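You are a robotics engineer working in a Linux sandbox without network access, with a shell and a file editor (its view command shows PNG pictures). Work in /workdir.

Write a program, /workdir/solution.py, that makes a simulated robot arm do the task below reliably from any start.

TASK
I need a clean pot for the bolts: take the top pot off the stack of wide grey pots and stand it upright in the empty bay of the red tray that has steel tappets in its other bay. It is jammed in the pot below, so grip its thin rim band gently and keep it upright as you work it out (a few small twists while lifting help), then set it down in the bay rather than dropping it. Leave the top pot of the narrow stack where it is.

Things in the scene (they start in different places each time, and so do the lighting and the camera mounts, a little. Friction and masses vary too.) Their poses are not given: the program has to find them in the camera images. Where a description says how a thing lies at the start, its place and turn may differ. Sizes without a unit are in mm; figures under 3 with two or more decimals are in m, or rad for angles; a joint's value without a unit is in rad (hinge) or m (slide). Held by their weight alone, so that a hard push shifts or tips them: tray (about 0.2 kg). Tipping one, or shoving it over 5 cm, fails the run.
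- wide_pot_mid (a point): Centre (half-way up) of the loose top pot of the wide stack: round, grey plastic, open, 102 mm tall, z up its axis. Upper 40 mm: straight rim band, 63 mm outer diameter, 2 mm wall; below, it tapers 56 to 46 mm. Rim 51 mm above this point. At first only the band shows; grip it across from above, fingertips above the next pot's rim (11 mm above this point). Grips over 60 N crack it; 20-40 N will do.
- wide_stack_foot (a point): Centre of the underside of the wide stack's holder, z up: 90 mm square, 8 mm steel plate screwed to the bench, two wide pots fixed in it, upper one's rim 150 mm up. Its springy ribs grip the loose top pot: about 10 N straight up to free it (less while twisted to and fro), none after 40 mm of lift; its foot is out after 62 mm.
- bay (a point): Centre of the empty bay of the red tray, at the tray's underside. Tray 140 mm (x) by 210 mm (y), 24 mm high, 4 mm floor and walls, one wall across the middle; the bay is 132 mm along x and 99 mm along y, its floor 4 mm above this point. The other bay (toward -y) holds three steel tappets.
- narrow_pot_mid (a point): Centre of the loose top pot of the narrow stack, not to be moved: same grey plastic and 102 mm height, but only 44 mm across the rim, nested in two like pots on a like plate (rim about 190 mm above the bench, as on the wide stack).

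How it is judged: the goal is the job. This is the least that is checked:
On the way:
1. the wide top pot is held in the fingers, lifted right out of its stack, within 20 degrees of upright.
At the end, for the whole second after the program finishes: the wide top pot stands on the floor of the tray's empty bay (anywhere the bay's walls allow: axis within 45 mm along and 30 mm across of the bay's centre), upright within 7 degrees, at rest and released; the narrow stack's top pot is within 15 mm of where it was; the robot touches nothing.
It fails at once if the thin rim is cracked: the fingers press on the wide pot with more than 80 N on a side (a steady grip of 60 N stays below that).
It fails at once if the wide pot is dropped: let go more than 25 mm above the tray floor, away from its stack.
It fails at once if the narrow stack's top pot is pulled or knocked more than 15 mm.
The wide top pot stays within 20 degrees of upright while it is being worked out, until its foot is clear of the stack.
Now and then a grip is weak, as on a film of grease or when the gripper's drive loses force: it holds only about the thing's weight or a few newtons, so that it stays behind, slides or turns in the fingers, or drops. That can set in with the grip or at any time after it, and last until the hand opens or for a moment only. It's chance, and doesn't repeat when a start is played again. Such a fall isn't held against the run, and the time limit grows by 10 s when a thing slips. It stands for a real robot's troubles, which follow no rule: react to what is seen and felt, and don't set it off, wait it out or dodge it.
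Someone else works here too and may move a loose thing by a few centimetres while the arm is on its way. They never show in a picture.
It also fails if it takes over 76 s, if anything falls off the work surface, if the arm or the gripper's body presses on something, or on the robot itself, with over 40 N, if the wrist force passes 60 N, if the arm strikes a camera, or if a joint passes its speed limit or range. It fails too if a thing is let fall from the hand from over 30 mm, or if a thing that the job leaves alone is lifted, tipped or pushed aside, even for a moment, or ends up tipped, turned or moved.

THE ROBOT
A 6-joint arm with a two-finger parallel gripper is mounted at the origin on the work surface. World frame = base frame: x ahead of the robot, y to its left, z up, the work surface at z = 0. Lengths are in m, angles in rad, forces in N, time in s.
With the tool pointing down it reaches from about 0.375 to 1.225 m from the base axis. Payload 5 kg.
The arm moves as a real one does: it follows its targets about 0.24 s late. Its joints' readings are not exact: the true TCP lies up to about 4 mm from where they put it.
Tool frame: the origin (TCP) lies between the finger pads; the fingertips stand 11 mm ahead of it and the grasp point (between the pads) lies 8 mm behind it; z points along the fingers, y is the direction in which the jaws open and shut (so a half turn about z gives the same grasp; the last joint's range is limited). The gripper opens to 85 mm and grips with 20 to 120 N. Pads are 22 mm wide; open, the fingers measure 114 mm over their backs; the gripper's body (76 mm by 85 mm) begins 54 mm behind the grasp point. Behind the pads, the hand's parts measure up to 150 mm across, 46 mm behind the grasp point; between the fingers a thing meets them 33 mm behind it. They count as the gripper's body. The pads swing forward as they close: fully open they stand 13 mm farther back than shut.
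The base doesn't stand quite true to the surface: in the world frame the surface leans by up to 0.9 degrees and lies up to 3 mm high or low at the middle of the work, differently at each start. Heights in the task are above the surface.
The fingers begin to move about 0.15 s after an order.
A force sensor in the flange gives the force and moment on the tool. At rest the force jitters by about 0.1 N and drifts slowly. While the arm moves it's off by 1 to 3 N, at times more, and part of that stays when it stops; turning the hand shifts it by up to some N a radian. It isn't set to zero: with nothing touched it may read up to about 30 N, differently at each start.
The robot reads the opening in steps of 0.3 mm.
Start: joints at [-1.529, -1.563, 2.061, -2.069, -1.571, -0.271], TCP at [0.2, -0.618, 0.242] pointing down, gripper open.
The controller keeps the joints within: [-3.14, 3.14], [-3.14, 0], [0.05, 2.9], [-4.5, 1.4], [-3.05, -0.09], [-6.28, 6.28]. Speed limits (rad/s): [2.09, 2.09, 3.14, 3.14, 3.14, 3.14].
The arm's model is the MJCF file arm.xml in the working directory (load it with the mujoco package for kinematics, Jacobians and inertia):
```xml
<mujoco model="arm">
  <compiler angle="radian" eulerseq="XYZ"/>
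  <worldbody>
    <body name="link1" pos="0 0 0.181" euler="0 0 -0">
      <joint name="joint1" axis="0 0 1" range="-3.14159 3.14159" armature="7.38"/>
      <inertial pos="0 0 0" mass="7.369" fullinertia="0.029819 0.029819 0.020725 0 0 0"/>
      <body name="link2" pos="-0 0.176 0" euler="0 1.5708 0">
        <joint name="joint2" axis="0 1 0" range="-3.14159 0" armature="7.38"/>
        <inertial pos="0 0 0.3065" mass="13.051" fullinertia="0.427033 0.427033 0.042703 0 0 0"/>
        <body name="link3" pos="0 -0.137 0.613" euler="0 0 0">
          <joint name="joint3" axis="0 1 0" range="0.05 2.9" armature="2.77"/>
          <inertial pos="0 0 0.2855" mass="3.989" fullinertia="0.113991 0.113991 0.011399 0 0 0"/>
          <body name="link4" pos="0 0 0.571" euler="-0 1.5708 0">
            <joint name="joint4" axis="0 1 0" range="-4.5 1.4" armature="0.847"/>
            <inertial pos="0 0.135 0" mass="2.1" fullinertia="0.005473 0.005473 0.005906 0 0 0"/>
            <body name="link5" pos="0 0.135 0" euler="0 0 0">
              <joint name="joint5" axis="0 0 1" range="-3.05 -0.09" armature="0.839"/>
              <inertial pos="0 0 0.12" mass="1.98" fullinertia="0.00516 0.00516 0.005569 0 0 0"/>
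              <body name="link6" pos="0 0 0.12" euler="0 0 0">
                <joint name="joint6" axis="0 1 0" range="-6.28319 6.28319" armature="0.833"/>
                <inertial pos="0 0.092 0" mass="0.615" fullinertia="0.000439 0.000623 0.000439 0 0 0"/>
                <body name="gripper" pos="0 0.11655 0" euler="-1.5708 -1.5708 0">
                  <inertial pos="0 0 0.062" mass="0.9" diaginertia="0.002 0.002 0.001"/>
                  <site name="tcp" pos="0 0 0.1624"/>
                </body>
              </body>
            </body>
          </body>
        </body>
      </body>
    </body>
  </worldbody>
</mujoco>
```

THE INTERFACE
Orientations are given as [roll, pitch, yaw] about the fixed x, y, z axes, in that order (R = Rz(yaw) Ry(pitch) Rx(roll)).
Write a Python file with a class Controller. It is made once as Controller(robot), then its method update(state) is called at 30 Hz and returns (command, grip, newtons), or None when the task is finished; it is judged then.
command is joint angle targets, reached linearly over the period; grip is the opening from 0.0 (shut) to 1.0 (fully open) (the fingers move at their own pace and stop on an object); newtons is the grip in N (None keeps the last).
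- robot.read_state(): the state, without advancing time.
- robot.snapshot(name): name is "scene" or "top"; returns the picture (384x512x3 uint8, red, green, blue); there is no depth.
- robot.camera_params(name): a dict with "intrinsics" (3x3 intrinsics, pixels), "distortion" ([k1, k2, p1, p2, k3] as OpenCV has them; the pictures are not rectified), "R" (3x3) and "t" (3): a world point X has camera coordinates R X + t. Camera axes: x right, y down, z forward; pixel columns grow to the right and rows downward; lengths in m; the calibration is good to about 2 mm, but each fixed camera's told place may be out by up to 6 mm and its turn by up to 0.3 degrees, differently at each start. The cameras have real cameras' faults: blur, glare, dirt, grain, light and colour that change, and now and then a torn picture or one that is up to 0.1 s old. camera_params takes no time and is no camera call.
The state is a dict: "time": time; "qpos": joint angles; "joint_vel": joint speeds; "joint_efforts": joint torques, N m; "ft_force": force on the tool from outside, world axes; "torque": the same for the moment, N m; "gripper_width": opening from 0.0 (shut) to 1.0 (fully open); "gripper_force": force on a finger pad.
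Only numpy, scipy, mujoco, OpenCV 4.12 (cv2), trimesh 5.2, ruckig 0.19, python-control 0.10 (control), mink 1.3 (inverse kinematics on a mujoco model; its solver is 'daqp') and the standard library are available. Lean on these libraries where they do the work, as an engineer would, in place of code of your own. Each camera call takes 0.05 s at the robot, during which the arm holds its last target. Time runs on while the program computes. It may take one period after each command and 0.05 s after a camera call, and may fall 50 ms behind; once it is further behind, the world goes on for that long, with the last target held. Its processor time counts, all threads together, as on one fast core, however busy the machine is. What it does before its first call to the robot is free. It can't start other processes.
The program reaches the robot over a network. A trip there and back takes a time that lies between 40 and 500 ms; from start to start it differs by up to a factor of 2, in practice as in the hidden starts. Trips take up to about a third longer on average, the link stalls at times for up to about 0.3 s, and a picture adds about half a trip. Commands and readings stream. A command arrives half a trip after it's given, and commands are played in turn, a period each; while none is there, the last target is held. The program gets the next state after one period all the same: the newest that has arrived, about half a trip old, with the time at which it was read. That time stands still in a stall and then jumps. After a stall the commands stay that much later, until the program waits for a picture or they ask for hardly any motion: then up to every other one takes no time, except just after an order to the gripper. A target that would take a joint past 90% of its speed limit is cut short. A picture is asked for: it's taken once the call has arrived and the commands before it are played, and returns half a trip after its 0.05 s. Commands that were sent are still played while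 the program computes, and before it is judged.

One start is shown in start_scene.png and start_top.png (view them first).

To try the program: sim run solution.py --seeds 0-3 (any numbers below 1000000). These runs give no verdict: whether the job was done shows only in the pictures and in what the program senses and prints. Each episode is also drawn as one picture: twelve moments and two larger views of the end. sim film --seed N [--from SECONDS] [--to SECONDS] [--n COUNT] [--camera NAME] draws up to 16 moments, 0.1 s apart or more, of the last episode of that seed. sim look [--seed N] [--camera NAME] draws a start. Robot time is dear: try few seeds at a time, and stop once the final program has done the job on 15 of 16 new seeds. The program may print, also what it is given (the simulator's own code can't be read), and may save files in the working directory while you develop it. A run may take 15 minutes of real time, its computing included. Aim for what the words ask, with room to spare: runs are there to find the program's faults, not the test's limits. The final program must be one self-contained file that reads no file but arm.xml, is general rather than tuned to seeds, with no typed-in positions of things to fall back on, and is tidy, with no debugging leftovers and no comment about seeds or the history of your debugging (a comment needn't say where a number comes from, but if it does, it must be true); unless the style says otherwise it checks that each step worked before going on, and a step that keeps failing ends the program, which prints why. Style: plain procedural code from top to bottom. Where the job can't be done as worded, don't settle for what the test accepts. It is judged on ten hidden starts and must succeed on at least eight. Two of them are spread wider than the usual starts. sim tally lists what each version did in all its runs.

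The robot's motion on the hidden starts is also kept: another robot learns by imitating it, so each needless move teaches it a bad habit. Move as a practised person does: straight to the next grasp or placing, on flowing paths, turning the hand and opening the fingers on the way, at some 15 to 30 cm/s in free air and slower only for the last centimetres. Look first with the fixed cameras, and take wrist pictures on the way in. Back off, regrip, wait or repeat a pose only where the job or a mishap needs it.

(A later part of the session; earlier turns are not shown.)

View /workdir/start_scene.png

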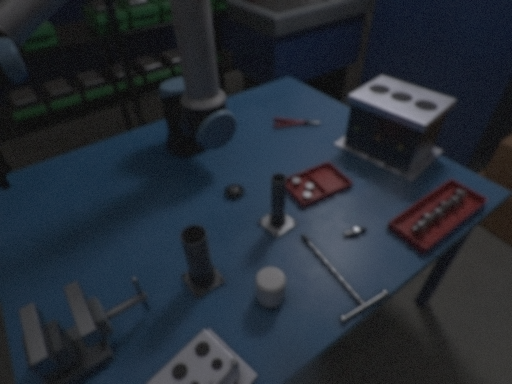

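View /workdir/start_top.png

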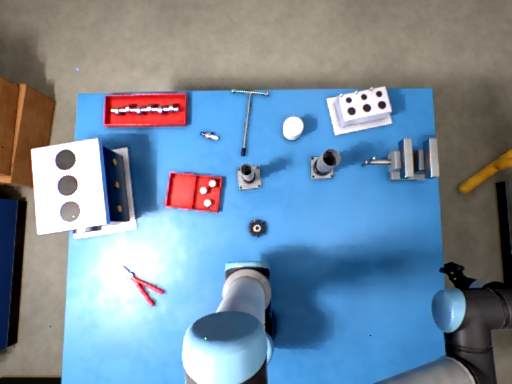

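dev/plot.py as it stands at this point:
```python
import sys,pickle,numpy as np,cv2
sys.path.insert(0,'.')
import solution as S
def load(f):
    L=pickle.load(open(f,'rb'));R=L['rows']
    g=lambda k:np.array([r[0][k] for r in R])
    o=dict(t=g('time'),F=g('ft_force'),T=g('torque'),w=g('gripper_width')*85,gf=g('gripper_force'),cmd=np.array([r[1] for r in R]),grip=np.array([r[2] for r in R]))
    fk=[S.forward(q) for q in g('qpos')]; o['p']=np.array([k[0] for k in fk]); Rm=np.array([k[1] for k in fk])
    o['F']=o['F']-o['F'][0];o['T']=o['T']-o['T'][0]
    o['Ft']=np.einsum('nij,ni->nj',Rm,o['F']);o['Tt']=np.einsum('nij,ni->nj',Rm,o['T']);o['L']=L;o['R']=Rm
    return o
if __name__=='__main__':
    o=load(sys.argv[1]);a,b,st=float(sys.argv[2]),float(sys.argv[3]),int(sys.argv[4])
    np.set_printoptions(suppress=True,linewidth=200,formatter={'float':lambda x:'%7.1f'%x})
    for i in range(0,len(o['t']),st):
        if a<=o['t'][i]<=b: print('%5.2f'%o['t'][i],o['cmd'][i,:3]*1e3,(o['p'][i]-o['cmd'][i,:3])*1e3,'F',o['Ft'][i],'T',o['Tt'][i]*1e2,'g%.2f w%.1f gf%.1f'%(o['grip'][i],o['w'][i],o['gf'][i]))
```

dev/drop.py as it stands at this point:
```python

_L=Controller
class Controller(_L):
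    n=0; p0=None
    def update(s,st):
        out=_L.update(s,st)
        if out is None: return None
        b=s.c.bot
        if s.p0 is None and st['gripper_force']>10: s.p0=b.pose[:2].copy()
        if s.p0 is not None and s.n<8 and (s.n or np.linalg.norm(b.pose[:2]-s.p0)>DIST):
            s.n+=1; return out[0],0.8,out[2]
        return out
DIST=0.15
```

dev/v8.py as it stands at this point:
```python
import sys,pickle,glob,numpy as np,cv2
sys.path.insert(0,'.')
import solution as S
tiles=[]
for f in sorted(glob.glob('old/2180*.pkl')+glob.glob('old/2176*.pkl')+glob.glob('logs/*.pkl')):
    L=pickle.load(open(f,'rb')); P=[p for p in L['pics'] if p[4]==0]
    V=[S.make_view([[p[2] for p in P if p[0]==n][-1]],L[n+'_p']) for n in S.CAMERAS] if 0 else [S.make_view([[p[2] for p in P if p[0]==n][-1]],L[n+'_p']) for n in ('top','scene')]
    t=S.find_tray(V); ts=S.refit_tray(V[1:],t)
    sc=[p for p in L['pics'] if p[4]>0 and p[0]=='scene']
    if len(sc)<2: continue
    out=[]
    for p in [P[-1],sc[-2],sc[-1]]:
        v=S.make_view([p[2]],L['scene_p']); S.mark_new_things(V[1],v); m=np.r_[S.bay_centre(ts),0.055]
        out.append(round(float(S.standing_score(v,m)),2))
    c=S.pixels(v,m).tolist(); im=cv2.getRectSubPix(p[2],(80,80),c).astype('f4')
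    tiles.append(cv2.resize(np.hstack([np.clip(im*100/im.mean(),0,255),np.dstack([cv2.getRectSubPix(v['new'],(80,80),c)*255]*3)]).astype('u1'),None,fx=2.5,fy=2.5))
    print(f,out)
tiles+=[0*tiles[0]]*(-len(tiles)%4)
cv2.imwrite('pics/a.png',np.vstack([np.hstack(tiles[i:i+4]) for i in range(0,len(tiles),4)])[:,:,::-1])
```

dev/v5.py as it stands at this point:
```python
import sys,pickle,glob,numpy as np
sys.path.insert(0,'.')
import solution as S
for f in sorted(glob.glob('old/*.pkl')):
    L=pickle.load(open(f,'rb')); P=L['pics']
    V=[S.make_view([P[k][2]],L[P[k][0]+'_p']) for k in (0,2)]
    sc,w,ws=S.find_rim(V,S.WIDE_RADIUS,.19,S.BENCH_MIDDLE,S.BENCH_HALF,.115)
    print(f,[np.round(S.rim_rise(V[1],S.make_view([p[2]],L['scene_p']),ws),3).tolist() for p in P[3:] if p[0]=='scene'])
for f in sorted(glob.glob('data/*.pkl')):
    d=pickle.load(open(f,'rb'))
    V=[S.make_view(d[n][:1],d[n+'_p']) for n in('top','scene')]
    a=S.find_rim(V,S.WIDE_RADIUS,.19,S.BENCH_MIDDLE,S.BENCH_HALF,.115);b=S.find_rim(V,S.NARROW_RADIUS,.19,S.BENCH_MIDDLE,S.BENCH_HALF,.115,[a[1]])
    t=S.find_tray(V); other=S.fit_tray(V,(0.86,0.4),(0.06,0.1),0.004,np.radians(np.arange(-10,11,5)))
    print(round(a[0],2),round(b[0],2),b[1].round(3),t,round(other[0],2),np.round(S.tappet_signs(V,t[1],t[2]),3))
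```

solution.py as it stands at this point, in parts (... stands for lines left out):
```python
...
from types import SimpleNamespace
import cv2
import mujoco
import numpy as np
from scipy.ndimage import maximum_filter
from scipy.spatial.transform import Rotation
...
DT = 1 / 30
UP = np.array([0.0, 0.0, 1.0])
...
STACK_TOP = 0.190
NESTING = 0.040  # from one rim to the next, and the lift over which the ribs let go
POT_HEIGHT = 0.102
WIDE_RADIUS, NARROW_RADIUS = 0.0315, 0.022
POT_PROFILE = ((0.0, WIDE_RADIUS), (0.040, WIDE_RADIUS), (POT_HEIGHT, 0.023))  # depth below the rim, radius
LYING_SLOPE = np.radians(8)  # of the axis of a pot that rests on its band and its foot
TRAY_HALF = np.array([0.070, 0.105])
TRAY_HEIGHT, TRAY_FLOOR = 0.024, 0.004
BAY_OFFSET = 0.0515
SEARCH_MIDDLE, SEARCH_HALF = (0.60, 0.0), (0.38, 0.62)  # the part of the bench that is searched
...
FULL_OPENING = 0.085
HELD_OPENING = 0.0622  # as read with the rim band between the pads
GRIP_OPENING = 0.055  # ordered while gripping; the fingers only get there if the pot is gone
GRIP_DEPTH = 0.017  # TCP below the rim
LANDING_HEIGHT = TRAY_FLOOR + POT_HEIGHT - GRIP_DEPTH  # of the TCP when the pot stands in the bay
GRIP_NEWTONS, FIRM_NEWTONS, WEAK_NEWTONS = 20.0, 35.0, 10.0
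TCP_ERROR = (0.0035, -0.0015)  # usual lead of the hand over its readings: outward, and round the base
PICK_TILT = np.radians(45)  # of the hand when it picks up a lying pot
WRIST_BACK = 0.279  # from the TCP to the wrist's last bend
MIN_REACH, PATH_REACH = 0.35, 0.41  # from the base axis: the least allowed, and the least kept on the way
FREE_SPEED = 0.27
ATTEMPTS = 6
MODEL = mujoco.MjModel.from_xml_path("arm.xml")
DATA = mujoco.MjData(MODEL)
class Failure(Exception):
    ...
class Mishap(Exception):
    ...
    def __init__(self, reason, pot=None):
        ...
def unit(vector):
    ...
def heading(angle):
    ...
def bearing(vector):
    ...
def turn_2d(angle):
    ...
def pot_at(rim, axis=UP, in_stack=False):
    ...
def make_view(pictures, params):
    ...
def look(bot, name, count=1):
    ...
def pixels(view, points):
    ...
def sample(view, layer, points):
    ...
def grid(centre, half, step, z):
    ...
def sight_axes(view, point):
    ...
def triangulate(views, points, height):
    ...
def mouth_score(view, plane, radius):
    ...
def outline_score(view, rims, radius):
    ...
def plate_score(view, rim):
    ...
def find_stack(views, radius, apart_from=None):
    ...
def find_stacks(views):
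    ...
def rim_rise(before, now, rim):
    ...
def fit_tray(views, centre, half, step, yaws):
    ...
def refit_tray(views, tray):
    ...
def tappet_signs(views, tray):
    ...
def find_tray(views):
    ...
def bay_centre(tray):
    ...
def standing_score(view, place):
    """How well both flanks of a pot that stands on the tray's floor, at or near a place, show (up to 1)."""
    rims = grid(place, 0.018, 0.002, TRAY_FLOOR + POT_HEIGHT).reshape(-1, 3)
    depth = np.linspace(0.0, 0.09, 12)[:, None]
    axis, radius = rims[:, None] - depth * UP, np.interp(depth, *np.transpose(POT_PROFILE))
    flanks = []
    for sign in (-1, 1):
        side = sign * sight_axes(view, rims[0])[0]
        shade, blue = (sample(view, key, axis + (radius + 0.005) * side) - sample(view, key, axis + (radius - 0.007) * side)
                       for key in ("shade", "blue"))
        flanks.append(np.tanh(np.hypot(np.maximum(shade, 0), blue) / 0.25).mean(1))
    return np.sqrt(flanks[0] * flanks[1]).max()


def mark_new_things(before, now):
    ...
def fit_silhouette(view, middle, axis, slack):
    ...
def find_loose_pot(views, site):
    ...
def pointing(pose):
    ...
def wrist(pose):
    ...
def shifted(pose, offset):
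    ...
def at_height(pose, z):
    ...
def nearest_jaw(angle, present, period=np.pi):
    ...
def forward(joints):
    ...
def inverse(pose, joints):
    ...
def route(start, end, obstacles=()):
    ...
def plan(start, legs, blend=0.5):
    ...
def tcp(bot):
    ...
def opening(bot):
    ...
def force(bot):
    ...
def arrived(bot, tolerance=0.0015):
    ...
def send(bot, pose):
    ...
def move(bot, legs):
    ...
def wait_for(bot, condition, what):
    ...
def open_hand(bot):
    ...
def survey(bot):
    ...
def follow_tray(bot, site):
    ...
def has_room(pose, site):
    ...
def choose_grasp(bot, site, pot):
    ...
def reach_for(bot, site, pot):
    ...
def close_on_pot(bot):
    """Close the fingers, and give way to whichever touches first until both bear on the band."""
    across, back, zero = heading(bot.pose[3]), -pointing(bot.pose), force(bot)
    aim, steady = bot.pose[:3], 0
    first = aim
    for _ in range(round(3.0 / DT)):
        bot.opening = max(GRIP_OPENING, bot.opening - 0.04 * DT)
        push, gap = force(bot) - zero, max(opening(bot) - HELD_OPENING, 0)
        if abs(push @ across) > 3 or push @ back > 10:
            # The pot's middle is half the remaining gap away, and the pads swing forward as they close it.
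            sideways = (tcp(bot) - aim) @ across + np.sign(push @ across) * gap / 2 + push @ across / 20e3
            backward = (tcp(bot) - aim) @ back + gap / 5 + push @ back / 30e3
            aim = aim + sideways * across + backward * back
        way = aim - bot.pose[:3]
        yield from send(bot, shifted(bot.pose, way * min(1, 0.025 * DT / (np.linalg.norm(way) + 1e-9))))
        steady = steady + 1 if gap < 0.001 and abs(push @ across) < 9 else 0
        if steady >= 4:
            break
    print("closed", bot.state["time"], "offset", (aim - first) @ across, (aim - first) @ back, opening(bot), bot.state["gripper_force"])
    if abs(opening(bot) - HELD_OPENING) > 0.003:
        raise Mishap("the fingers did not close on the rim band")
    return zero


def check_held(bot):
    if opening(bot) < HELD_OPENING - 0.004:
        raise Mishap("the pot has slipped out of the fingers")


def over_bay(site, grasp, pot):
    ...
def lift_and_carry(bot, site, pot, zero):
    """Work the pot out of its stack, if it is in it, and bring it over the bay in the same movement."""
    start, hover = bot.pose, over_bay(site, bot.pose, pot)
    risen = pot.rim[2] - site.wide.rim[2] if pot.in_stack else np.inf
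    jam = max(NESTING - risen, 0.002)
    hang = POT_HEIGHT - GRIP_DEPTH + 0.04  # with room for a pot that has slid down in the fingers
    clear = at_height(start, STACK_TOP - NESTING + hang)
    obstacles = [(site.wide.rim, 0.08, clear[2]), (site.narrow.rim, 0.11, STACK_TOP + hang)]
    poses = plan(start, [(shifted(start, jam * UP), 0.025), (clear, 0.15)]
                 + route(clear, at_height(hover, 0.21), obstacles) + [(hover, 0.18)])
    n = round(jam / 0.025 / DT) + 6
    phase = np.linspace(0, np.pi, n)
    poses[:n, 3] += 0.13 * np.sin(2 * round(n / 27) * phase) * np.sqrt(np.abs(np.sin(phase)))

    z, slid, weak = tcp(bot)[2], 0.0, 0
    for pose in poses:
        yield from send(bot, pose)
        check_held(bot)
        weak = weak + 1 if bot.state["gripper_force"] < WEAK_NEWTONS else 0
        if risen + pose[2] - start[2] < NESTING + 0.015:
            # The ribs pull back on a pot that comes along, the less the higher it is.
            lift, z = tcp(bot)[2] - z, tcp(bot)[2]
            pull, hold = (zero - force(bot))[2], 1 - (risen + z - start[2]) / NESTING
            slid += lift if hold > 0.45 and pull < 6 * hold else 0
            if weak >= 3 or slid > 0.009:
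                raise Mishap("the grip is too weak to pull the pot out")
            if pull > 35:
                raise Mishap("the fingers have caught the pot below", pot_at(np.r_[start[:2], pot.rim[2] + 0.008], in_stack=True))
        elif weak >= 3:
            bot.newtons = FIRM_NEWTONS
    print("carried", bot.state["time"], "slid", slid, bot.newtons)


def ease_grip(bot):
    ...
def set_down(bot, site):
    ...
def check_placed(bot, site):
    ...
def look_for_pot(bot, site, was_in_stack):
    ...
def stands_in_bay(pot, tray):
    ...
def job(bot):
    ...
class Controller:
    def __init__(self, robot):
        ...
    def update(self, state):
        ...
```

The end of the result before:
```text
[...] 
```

```bash
cd /workdir; cat > dev/f_tray.py <<'E'

_s=survey
def survey(bot):
    s=_s(bot); d=np.array([0.025,-0.03]); s.tray.centre=s.tray.centre+d; s.tray_in_scene.centre=s.tray_in_scene.centre+d; s.tray.yaw+=0.1; s.tray_in_scene.yaw+=0.1; return s
E
cat > dev/f_aim.py <<'E'

_s=survey
def survey(bot):
    s=_s(bot); s.wide.rim=s.wide.rim+0.014*sight_axes(s.views[1],s.wide.rim)[0]; return s
E
sed 's/np.linalg.norm(b.pose\[:2\]-s.p0)>DIST/b.pose[2]>0.203/; s/s.n<8/s.n<15/' dev/drop.py > dev/f_half.py
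sed 's/np.linalg.norm(b.pose\[:2\]-s.p0)>DIST/b.pose[2]<0.151/' dev/drop.py > dev/f_bay.py
for t in "tray 19" "aim 17" "half 18" "bay 20"; do set -- $t; cat solution.py dev/tail.py dev/f_$1.py > dev/run_$1.py; echo == $1; sim run dev/run_$1.py --seeds $2 | cut -c1-230 | grep -v survey; done
```

```text
== tray
seed 19: ran (17.09 s, 0.36 s of it while the program computed)
  peaks (forces smoothed over 0.04 s; joint_speed as a share of its limit): {'wrist_N': 24.91, 'joint_speed': 0.44}
  printed:
    /workdir/logs/218952_31853.pkl
    closed 5.55 offset 0.0027217983439712296 0.002507361563071908 0.06190468384074942 19.900444052182138
    carried 10.5417 slid -0.01277651833655627 20.0
    tray now 0.74466777 0.7832613 [-0.022  0.026] -0.1
    tray now 0.7367752 0.7832613 [-0.022  0.028] -0.1
    down 13.5583 True 0.006333773723072034 7.73980634752661 0.062470023419203755
    placed 0.767198
    Done: the pot stands in the bay.
seed 19 drawn, picture: /workdir/pics/film_59_19.png
1 run
== aim
seed 17: stopped at 5.56 s: the force at the wrist passed 60 N (5.56 s, 0.35 s of it while the program computed)
  peaks (forces smoothed over 0.04 s; joint_speed as a share of its limit): {'wrist_N': 61.82, 'joint_speed': 0.32}
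  printed:
    /workdir/logs/218981_32667.pkl
seed 17 drawn, picture: /workdir/pics/film_60_17.png
1 run
== half
seed 18: ran (20.77 s, 0.32 s of it while the program computed)
  peaks (forces smoothed over 0.04 s; joint_speed as a share of its limit): {'wrist_N': 33.0, 'joint_speed': 0.45}
  printed:
    /workdir/logs/218993_894.pkl
    closed 6.2083 offset 0.0035444672247596353 0.002613198459598759 0.06190468384074942 21.766107827425003
    At 8.1 s: the grip is too weak to pull the pot out.
    rise 0.026000000000000065
    closed 11.3083 offset 0.0 0.0 0.062187353629976586 22.53876975271851
    carried 14.8167 slid -0.013247256869942048 20.0
    tray now 0.8866672 0.9444527 [ 0.    -0.002] 0.03
    down 17.275 True 0.00135166644290452 4.74645964973206 0.062187353629976586
    placed 0.7879574
    Done: the pot stands in the bay.
seed 18 drawn, picture: /workdir/pics/film_61_18.png
1 run
== bay
seed 20: ran (17.59 s, 0.34 s of it while the program computed)
  peaks (forces smoothed over 0.04 s; joint_speed as a share of its limit): {'wrist_N': 41.27, 'joint_speed': 0.42}
  printed:
    /workdir/logs/219031_1669.pkl
    closed 6.075 offset -0.002840915910734809 0.0015591557464597894 0.06190468384074942 21.927532422923832
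    carried 10.5833 slid -0.01075681562792194 20.0
    tray now 0.8097705 0.880343 [ 0.002 -0.002] 0.0
    down 14.0 False -0.012543452423895818 0.0 0.062187353629976586
    placed 0.62774336
    Done: the pot stands in the bay.
seed 20 drawn, picture: /workdir/pics/film_62_20.png
1 run
```

View /workdir/pics/film_62_20.png

```bash
cd /workdir; c() { python dev/plot.py "$@" | cut -c1-6,24-32,49-90,120-; echo; }; c logs/219031_1669.pkl 10.2 12.5 3; c logs/219031_1669.pkl 4.7 6.8 2; c logs/218952_31853.pkl 13.2 14.3 2
```

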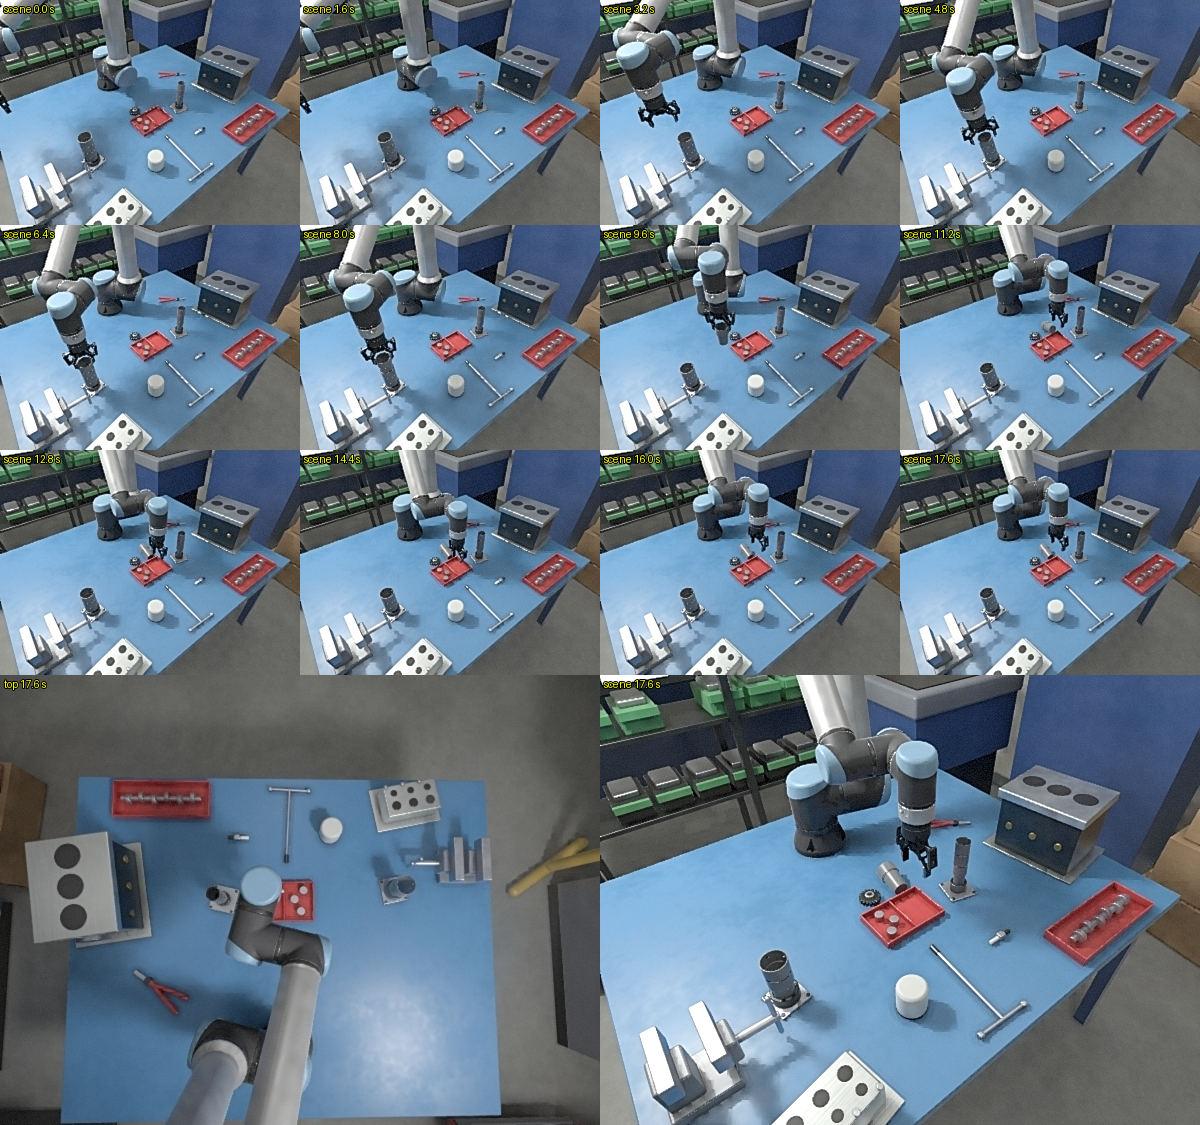

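```text
10.31   154.4]     63.7] F [    0.8    -0.6     0.1] T [  w61.9 gf27.1
10.41   149.8]     61.1] F [    0.5     0.0    -1.5] T [  w61.9 gf27.1
10.50   149.0]     52.4] F [    0.1    -1.3    -1.0] T [  w61.9 gf27.1
10.58   149.0]     41.3] F [   -0.1    -1.6    -1.3] T [  w61.9 gf27.1
11.18   147.5]      1.9] F [   -0.1    -1.0    -0.8] T [  w68.1 gf0.0
11.26   141.6]      7.6] F [   -0.1    -1.1    -0.8] T [  w68.1 gf0.0
11.35   132.4]     16.7] F [    0.0    -1.0    -0.9] T [  w68.1 gf0.0
11.47   124.3]     24.7] F [   -0.1    -0.9    -0.6] T [  w68.1 gf0.0
11.56   118.0]     30.8] F [    0.1    -1.2    -0.9] T [  w63.0 gf0.0
11.67   112.0]     34.9] F [   -0.4    -1.6    -1.5] T [  w62.2 gf0.0
11.77   106.4]     35.6] F [   -0.5    -1.1    -0.5] T [  w62.2 gf0.0
11.87   102.3]     32.6] F [   -1.8    -1.3    -0.2] T [  w62.2 gf0.0
11.97    99.9]     27.6] F [   -0.6    -0.9    -0.6] T [  w62.2 gf0.0
12.07    98.3]     22.5] F [   -0.1    -1.2    -0.6] T [  w62.2 gf0.0
12.16    96.7]     18.3] F [   -0.3    -1.7    -0.1] T [  w62.2 gf0.0
12.27    95.1]     13.9] F [    0.1    -1.2    -0.1] T [  w62.2 gf0.0
12.37    93.5]     11.1] F [   -0.2    -1.3    -0.5] T [  w62.2 gf0.0
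12.47    91.9]      9.4] F [   -0.8    -1.2     0.0] T [  w62.2 gf0.0

 4.72   173.2]      1.1] F [   -2.5     3.3    -0.3] T [  w85.1 gf0.0
 4.78   173.2]      0.7] F [   -2.3     3.1    -0.5] T [  w85.1 gf0.0
 4.83   173.2]      0.4] F [   -2.4     3.1    -0.5] T [  w85.1 gf0.0
 4.92   173.2]      0.2] F [   -2.6     3.2    -0.7] T [  w85.1 gf0.0
 4.96   173.2]      0.1] F [   -2.6     3.1    -0.4] T [  w85.1 gf0.0
 5.04   173.2]      0.1] F [   -2.7     3.3    -0.6] T [  w82.8 gf0.0
 5.09   173.2]      0.0] F [   -2.4     2.9    -0.4] T [  w81.1 gf0.0
 5.17   173.2]      0.0] F [   -2.4     2.9    -0.5] T [  w77.5 gf0.0
 5.24   173.2]      0.0] F [   -2.4     3.3    -0.8] T [  w74.9 gf0.0
 5.30   173.2]      0.0] F [   -2.7     3.3    -0.5] T [  w72.6 gf0.0
 5.38   173.5]     -0.3] F [   -4.0    -6.6    -9.2] T [  w69.3 gf4.6
 5.44   174.3]     -0.8] F [   -3.6   -15.5   -18.6] T [  w67.0 gf9.6
 5.51   175.1]     -1.4] F [   -4.7   -25.1   -28.4] T [  w64.4 gf14.2
 5.58   175.2]     -1.2] F [   -7.1   -26.2   -29.5] T [  w63.3 gf14.7
 5.64   175.2]     -1.2] F [   -7.1   -26.3   -29.6] T [  w63.0 gf14.7
 5.69   175.2]     -1.1] F [   -7.6   -25.9   -29.0] T [  w63.0 gf14.7
 5.78   175.2]     -1.1] F [   -7.4   -25.9   -29.4] T [  w62.8 gf14.7
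 5.84   175.1]     -0.7] F [   -4.6   -18.1   -21.6] T [  w62.2 gf16.6
 5.89   174.8]     -0.3] F [   -0.5    -7.7    -8.8] T [  w61.9 gf19.6
 5.98   174.8]     -0.1] F [   -1.5    -1.1    -1.8] T [  w61.9 gf21.5
 6.05   174.8]      0.0] F [   -1.8     0.1     0.2] T [  w61.9 gf21.9
 6.11   174.8]      0.1] F [   -1.3     0.9     1.2] T [  w61.9 gf22.1
 6.17   175.0]     -0.1] F [   -1.0     1.9     2.4] T [  w61.9 gf22.3
 6.24   175.4]     -0.5] F [   -1.0     1.3     1.7] T [  w61.9 gf22.4
 6.29   176.2]     -1.3] F [   -1.8     0.2    -0.1] T [  w61.9 gf22.6
 6.38   177.5]     -2.6] F [   -2.6    -0.7    -2.3] T [  w61.9 gf22.8
 6.45   179.0]     -4.1] F [   -3.5    -0.6    -3.0] T [  w61.9 gf22.9
 6.51   180.6]     -5.8] F [   -3.3    -0.5    -3.3] T [  w61.9 gf22.9
 6.58   182.3]     -7.4] F [   -3.1    -1.5    -2.7] T [  w61.9 gf22.8
 6.63   183.9]     -9.1] F [   -2.3    -0.9    -1.1] T [  w61.9 gf22.6
 6.71   185.6]    -10.6] F [   -2.0     0.1     2.0] T [  w61.9 gf22.4
 6.77   187.3]    -12.0] F [   -0.9     0.8     7.2] T [  w61.9 gf23.6

13.24    92.1]      9.1] F [   -0.5    -0.6    -0.2] T [  w62.5 gf7.3
13.30    91.0]      8.9] F [   -0.7    -0.1     0.2] T [  w62.5 gf7.3
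13.35    90.0]      8.9] F [   -0.2    -0.2     0.4] T [  w62.5 gf7.3
13.44    88.9]      8.3] F [   -0.2    -0.3     0.4] T [  w62.5 gf7.3
13.49    87.8]      8.5] F [   -0.2    -0.2    -0.0] T [  w62.5 gf7.3
13.56    94.3]      1.0] F [    2.5     0.8   -11.5] T [  w62.5 gf7.7
13.63    94.3]      0.4] F [    3.2     1.1   -16.2] T [  w62.5 gf7.7
13.70    94.3]     -0.6] F [    3.1     1.8   -16.8] T [  w62.5 gf7.9
13.78    94.3]     -1.8] F [    2.8     2.3   -17.8] T [  w62.5 gf8.3
13.84    94.3]     -2.8] F [    2.6     2.9   -18.2] T [  w62.5 gf8.7
13.91    94.3]     -3.8] F [    1.4     3.5   -19.3] T [  w62.5 gf9.1
13.95    94.3]     -3.9] F [   -0.2     0.5    -8.4] T [  w62.5 gf8.4
14.03    94.3]     -2.8] F [   -0.3    -0.0     0.1] T [  w69.3 gf0.0
14.11    94.5]     -1.7] F [   -0.2    -0.2     0.3] T [  w79.4 gf0.0
14.17    95.5]     -2.1] F [    0.1    -0.5     0.5] T [  w84.8 gf0.0
14.22    98.3]     -4.5] F [   -0.2    -0.4     0.6] T [  w85.1 gf0.0
14.30   103.6]     -9.5] F [   -0.0    -0.5     0.2] T [  w85.1 gf0.0
```

```bash
cd /workdir; python - <<'E'
s=open('solution.py').read()
def rep(a,b):
    global s
    assert s.count(a)==1,a
    s=s.replace(a,b)
rep('''    """How well both flanks of a pot that stands on the tray's floor, at or near a place, show (up to 1)."""''',
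'''    """How well a pot fits that stands in the tray near a place: both flanks show, and it hides the red (up to 1)."""''')
rep('''    return np.sqrt(flanks[0] * flanks[1]).max()''','''    hidden = 1 - sample(view, "red", axis[:, 8:11]).mean(1) ** 2
    return (np.sqrt(flanks[0] * flanks[1]) * np.minimum(hidden / 0.4, 1)).max()''')
rep('''    z, slid, weak = tcp(bot)[2], 0.0, 0
''','''    z, slid, weak, in_stack = tcp(bot)[2], 0.0, 0, pot.in_stack
''')
rep('''        if risen + pose[2] - start[2] < NESTING + 0.015:
''','''        in_stack = in_stack and risen + pose[2] - start[2] < NESTING + 0.015
        if in_stack:
''')
rep('''    if opening(bot) < HELD_OPENING - 0.004:
        raise''','''    """The pot is gone if the fingers have closed past it, or if the pads have felt nothing for a while."""
    if bot.state["gripper_force"] > 0.1:
        bot.last_felt = bot.state["time"]
    if opening(bot) < HELD_OPENING - 0.004 or bot.state["time"] - bot.last_felt > 0.2:
        raise''')
rep('''    return zero

''','''    bot.last_felt = bot.state["time"]
    return zero

''')
open('solution.py','w').write(s)
s=open('dev/v8.py').read()
s=s.replace("glob.glob('old/2180*.pkl')","glob.glob('old/218*.pkl')+glob.glob('drops/*.pkl')")
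open('dev/v8.py','w').write(s)
E
python dev/v8.py; python - <<'E'
import sys,pickle,glob,numpy as np
sys.path.insert(0,'/workdir')
import os;os.chdir('/workdir')
import solution as S
o=[]
for f in sorted(glob.glob('data/*.pkl')):
    d=pickle.load(open(f,'rb')); V=[S.make_view(d[c][:1],d[c+'_p']) for c in('top','scene')]
    t=S.refit_tray(V[1:],S.find_tray(V)); o.append(round(float(S.standing_score(V[1],S.bay_centre(t))),2))
print('empty',o)
E
```

```text
drops/218765_27797.pkl [0.0, 0.0, 0.0]
drops/218765_27799.pkl [0.0, 0.62, 0.72]
drops/218765_27800.pkl [0.0, 0.0, 0.0]
drops/218765_27801.pkl [0.0, 0.0, 0.81]
logs/218952_31853.pkl [0.0, 0.75, 0.77]
logs/218993_894.pkl [0.0, 0.63, 0.79]
logs/219031_1669.pkl [0.0, 0.86, 0.0]
old/217666_8099.pkl [0.0, 0.05, 0.57]
old/217666_8100.pkl [0.0, 0.0, 0.86]
old/217666_8102.pkl [0.0, 0.0, 0.89]
old/217666_8104.pkl [0.0, 0.27, 0.87]
old/218062_13564.pkl [0.0, 0.7, 0.85]
old/218062_13567.pkl [0.0, 0.0, 0.87]
old/218062_13568.pkl [0.0, 0.68, 0.81]
old/218062_13570.pkl [0.0, 0.73, 0.85]
old/218085_13770.pkl [0.0, 0.7, 0.7]
old/218090_14008.pkl [0.0, 0.78, 0.89]
old/218326_20645.pkl [0.0, 0.01, 0.75]
old/218326_20648.pkl [0.0, 0.6, 0.79]
old/218326_20650.pkl [0.0, 0.0, 0.86]
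old/218326_20651.pkl [0.0, 0.56, 0.77]
old/218358_21599.pkl [0.0, 0.0, 0.76]
old/218361_21697.pkl [0.0, 0.03, 0.85]
old/218362_21793.pkl [0.0, 0.43, 0.63]
empty [0.0, 0.0, 0.03, 0.0, 0.0, 0.0, 0.0, 0.0, 0.0, 0.0, 0.0, 0.0, 0.0, 0.0, 0.0, 0.0, 0.0, 0.0, 0.0, 0.0, 0.0, 0.0, 0.0, 0.0, 0.0, 0.02, 0.0, 0.0, 0.0, 0.0, 0.0, 0.0]
```

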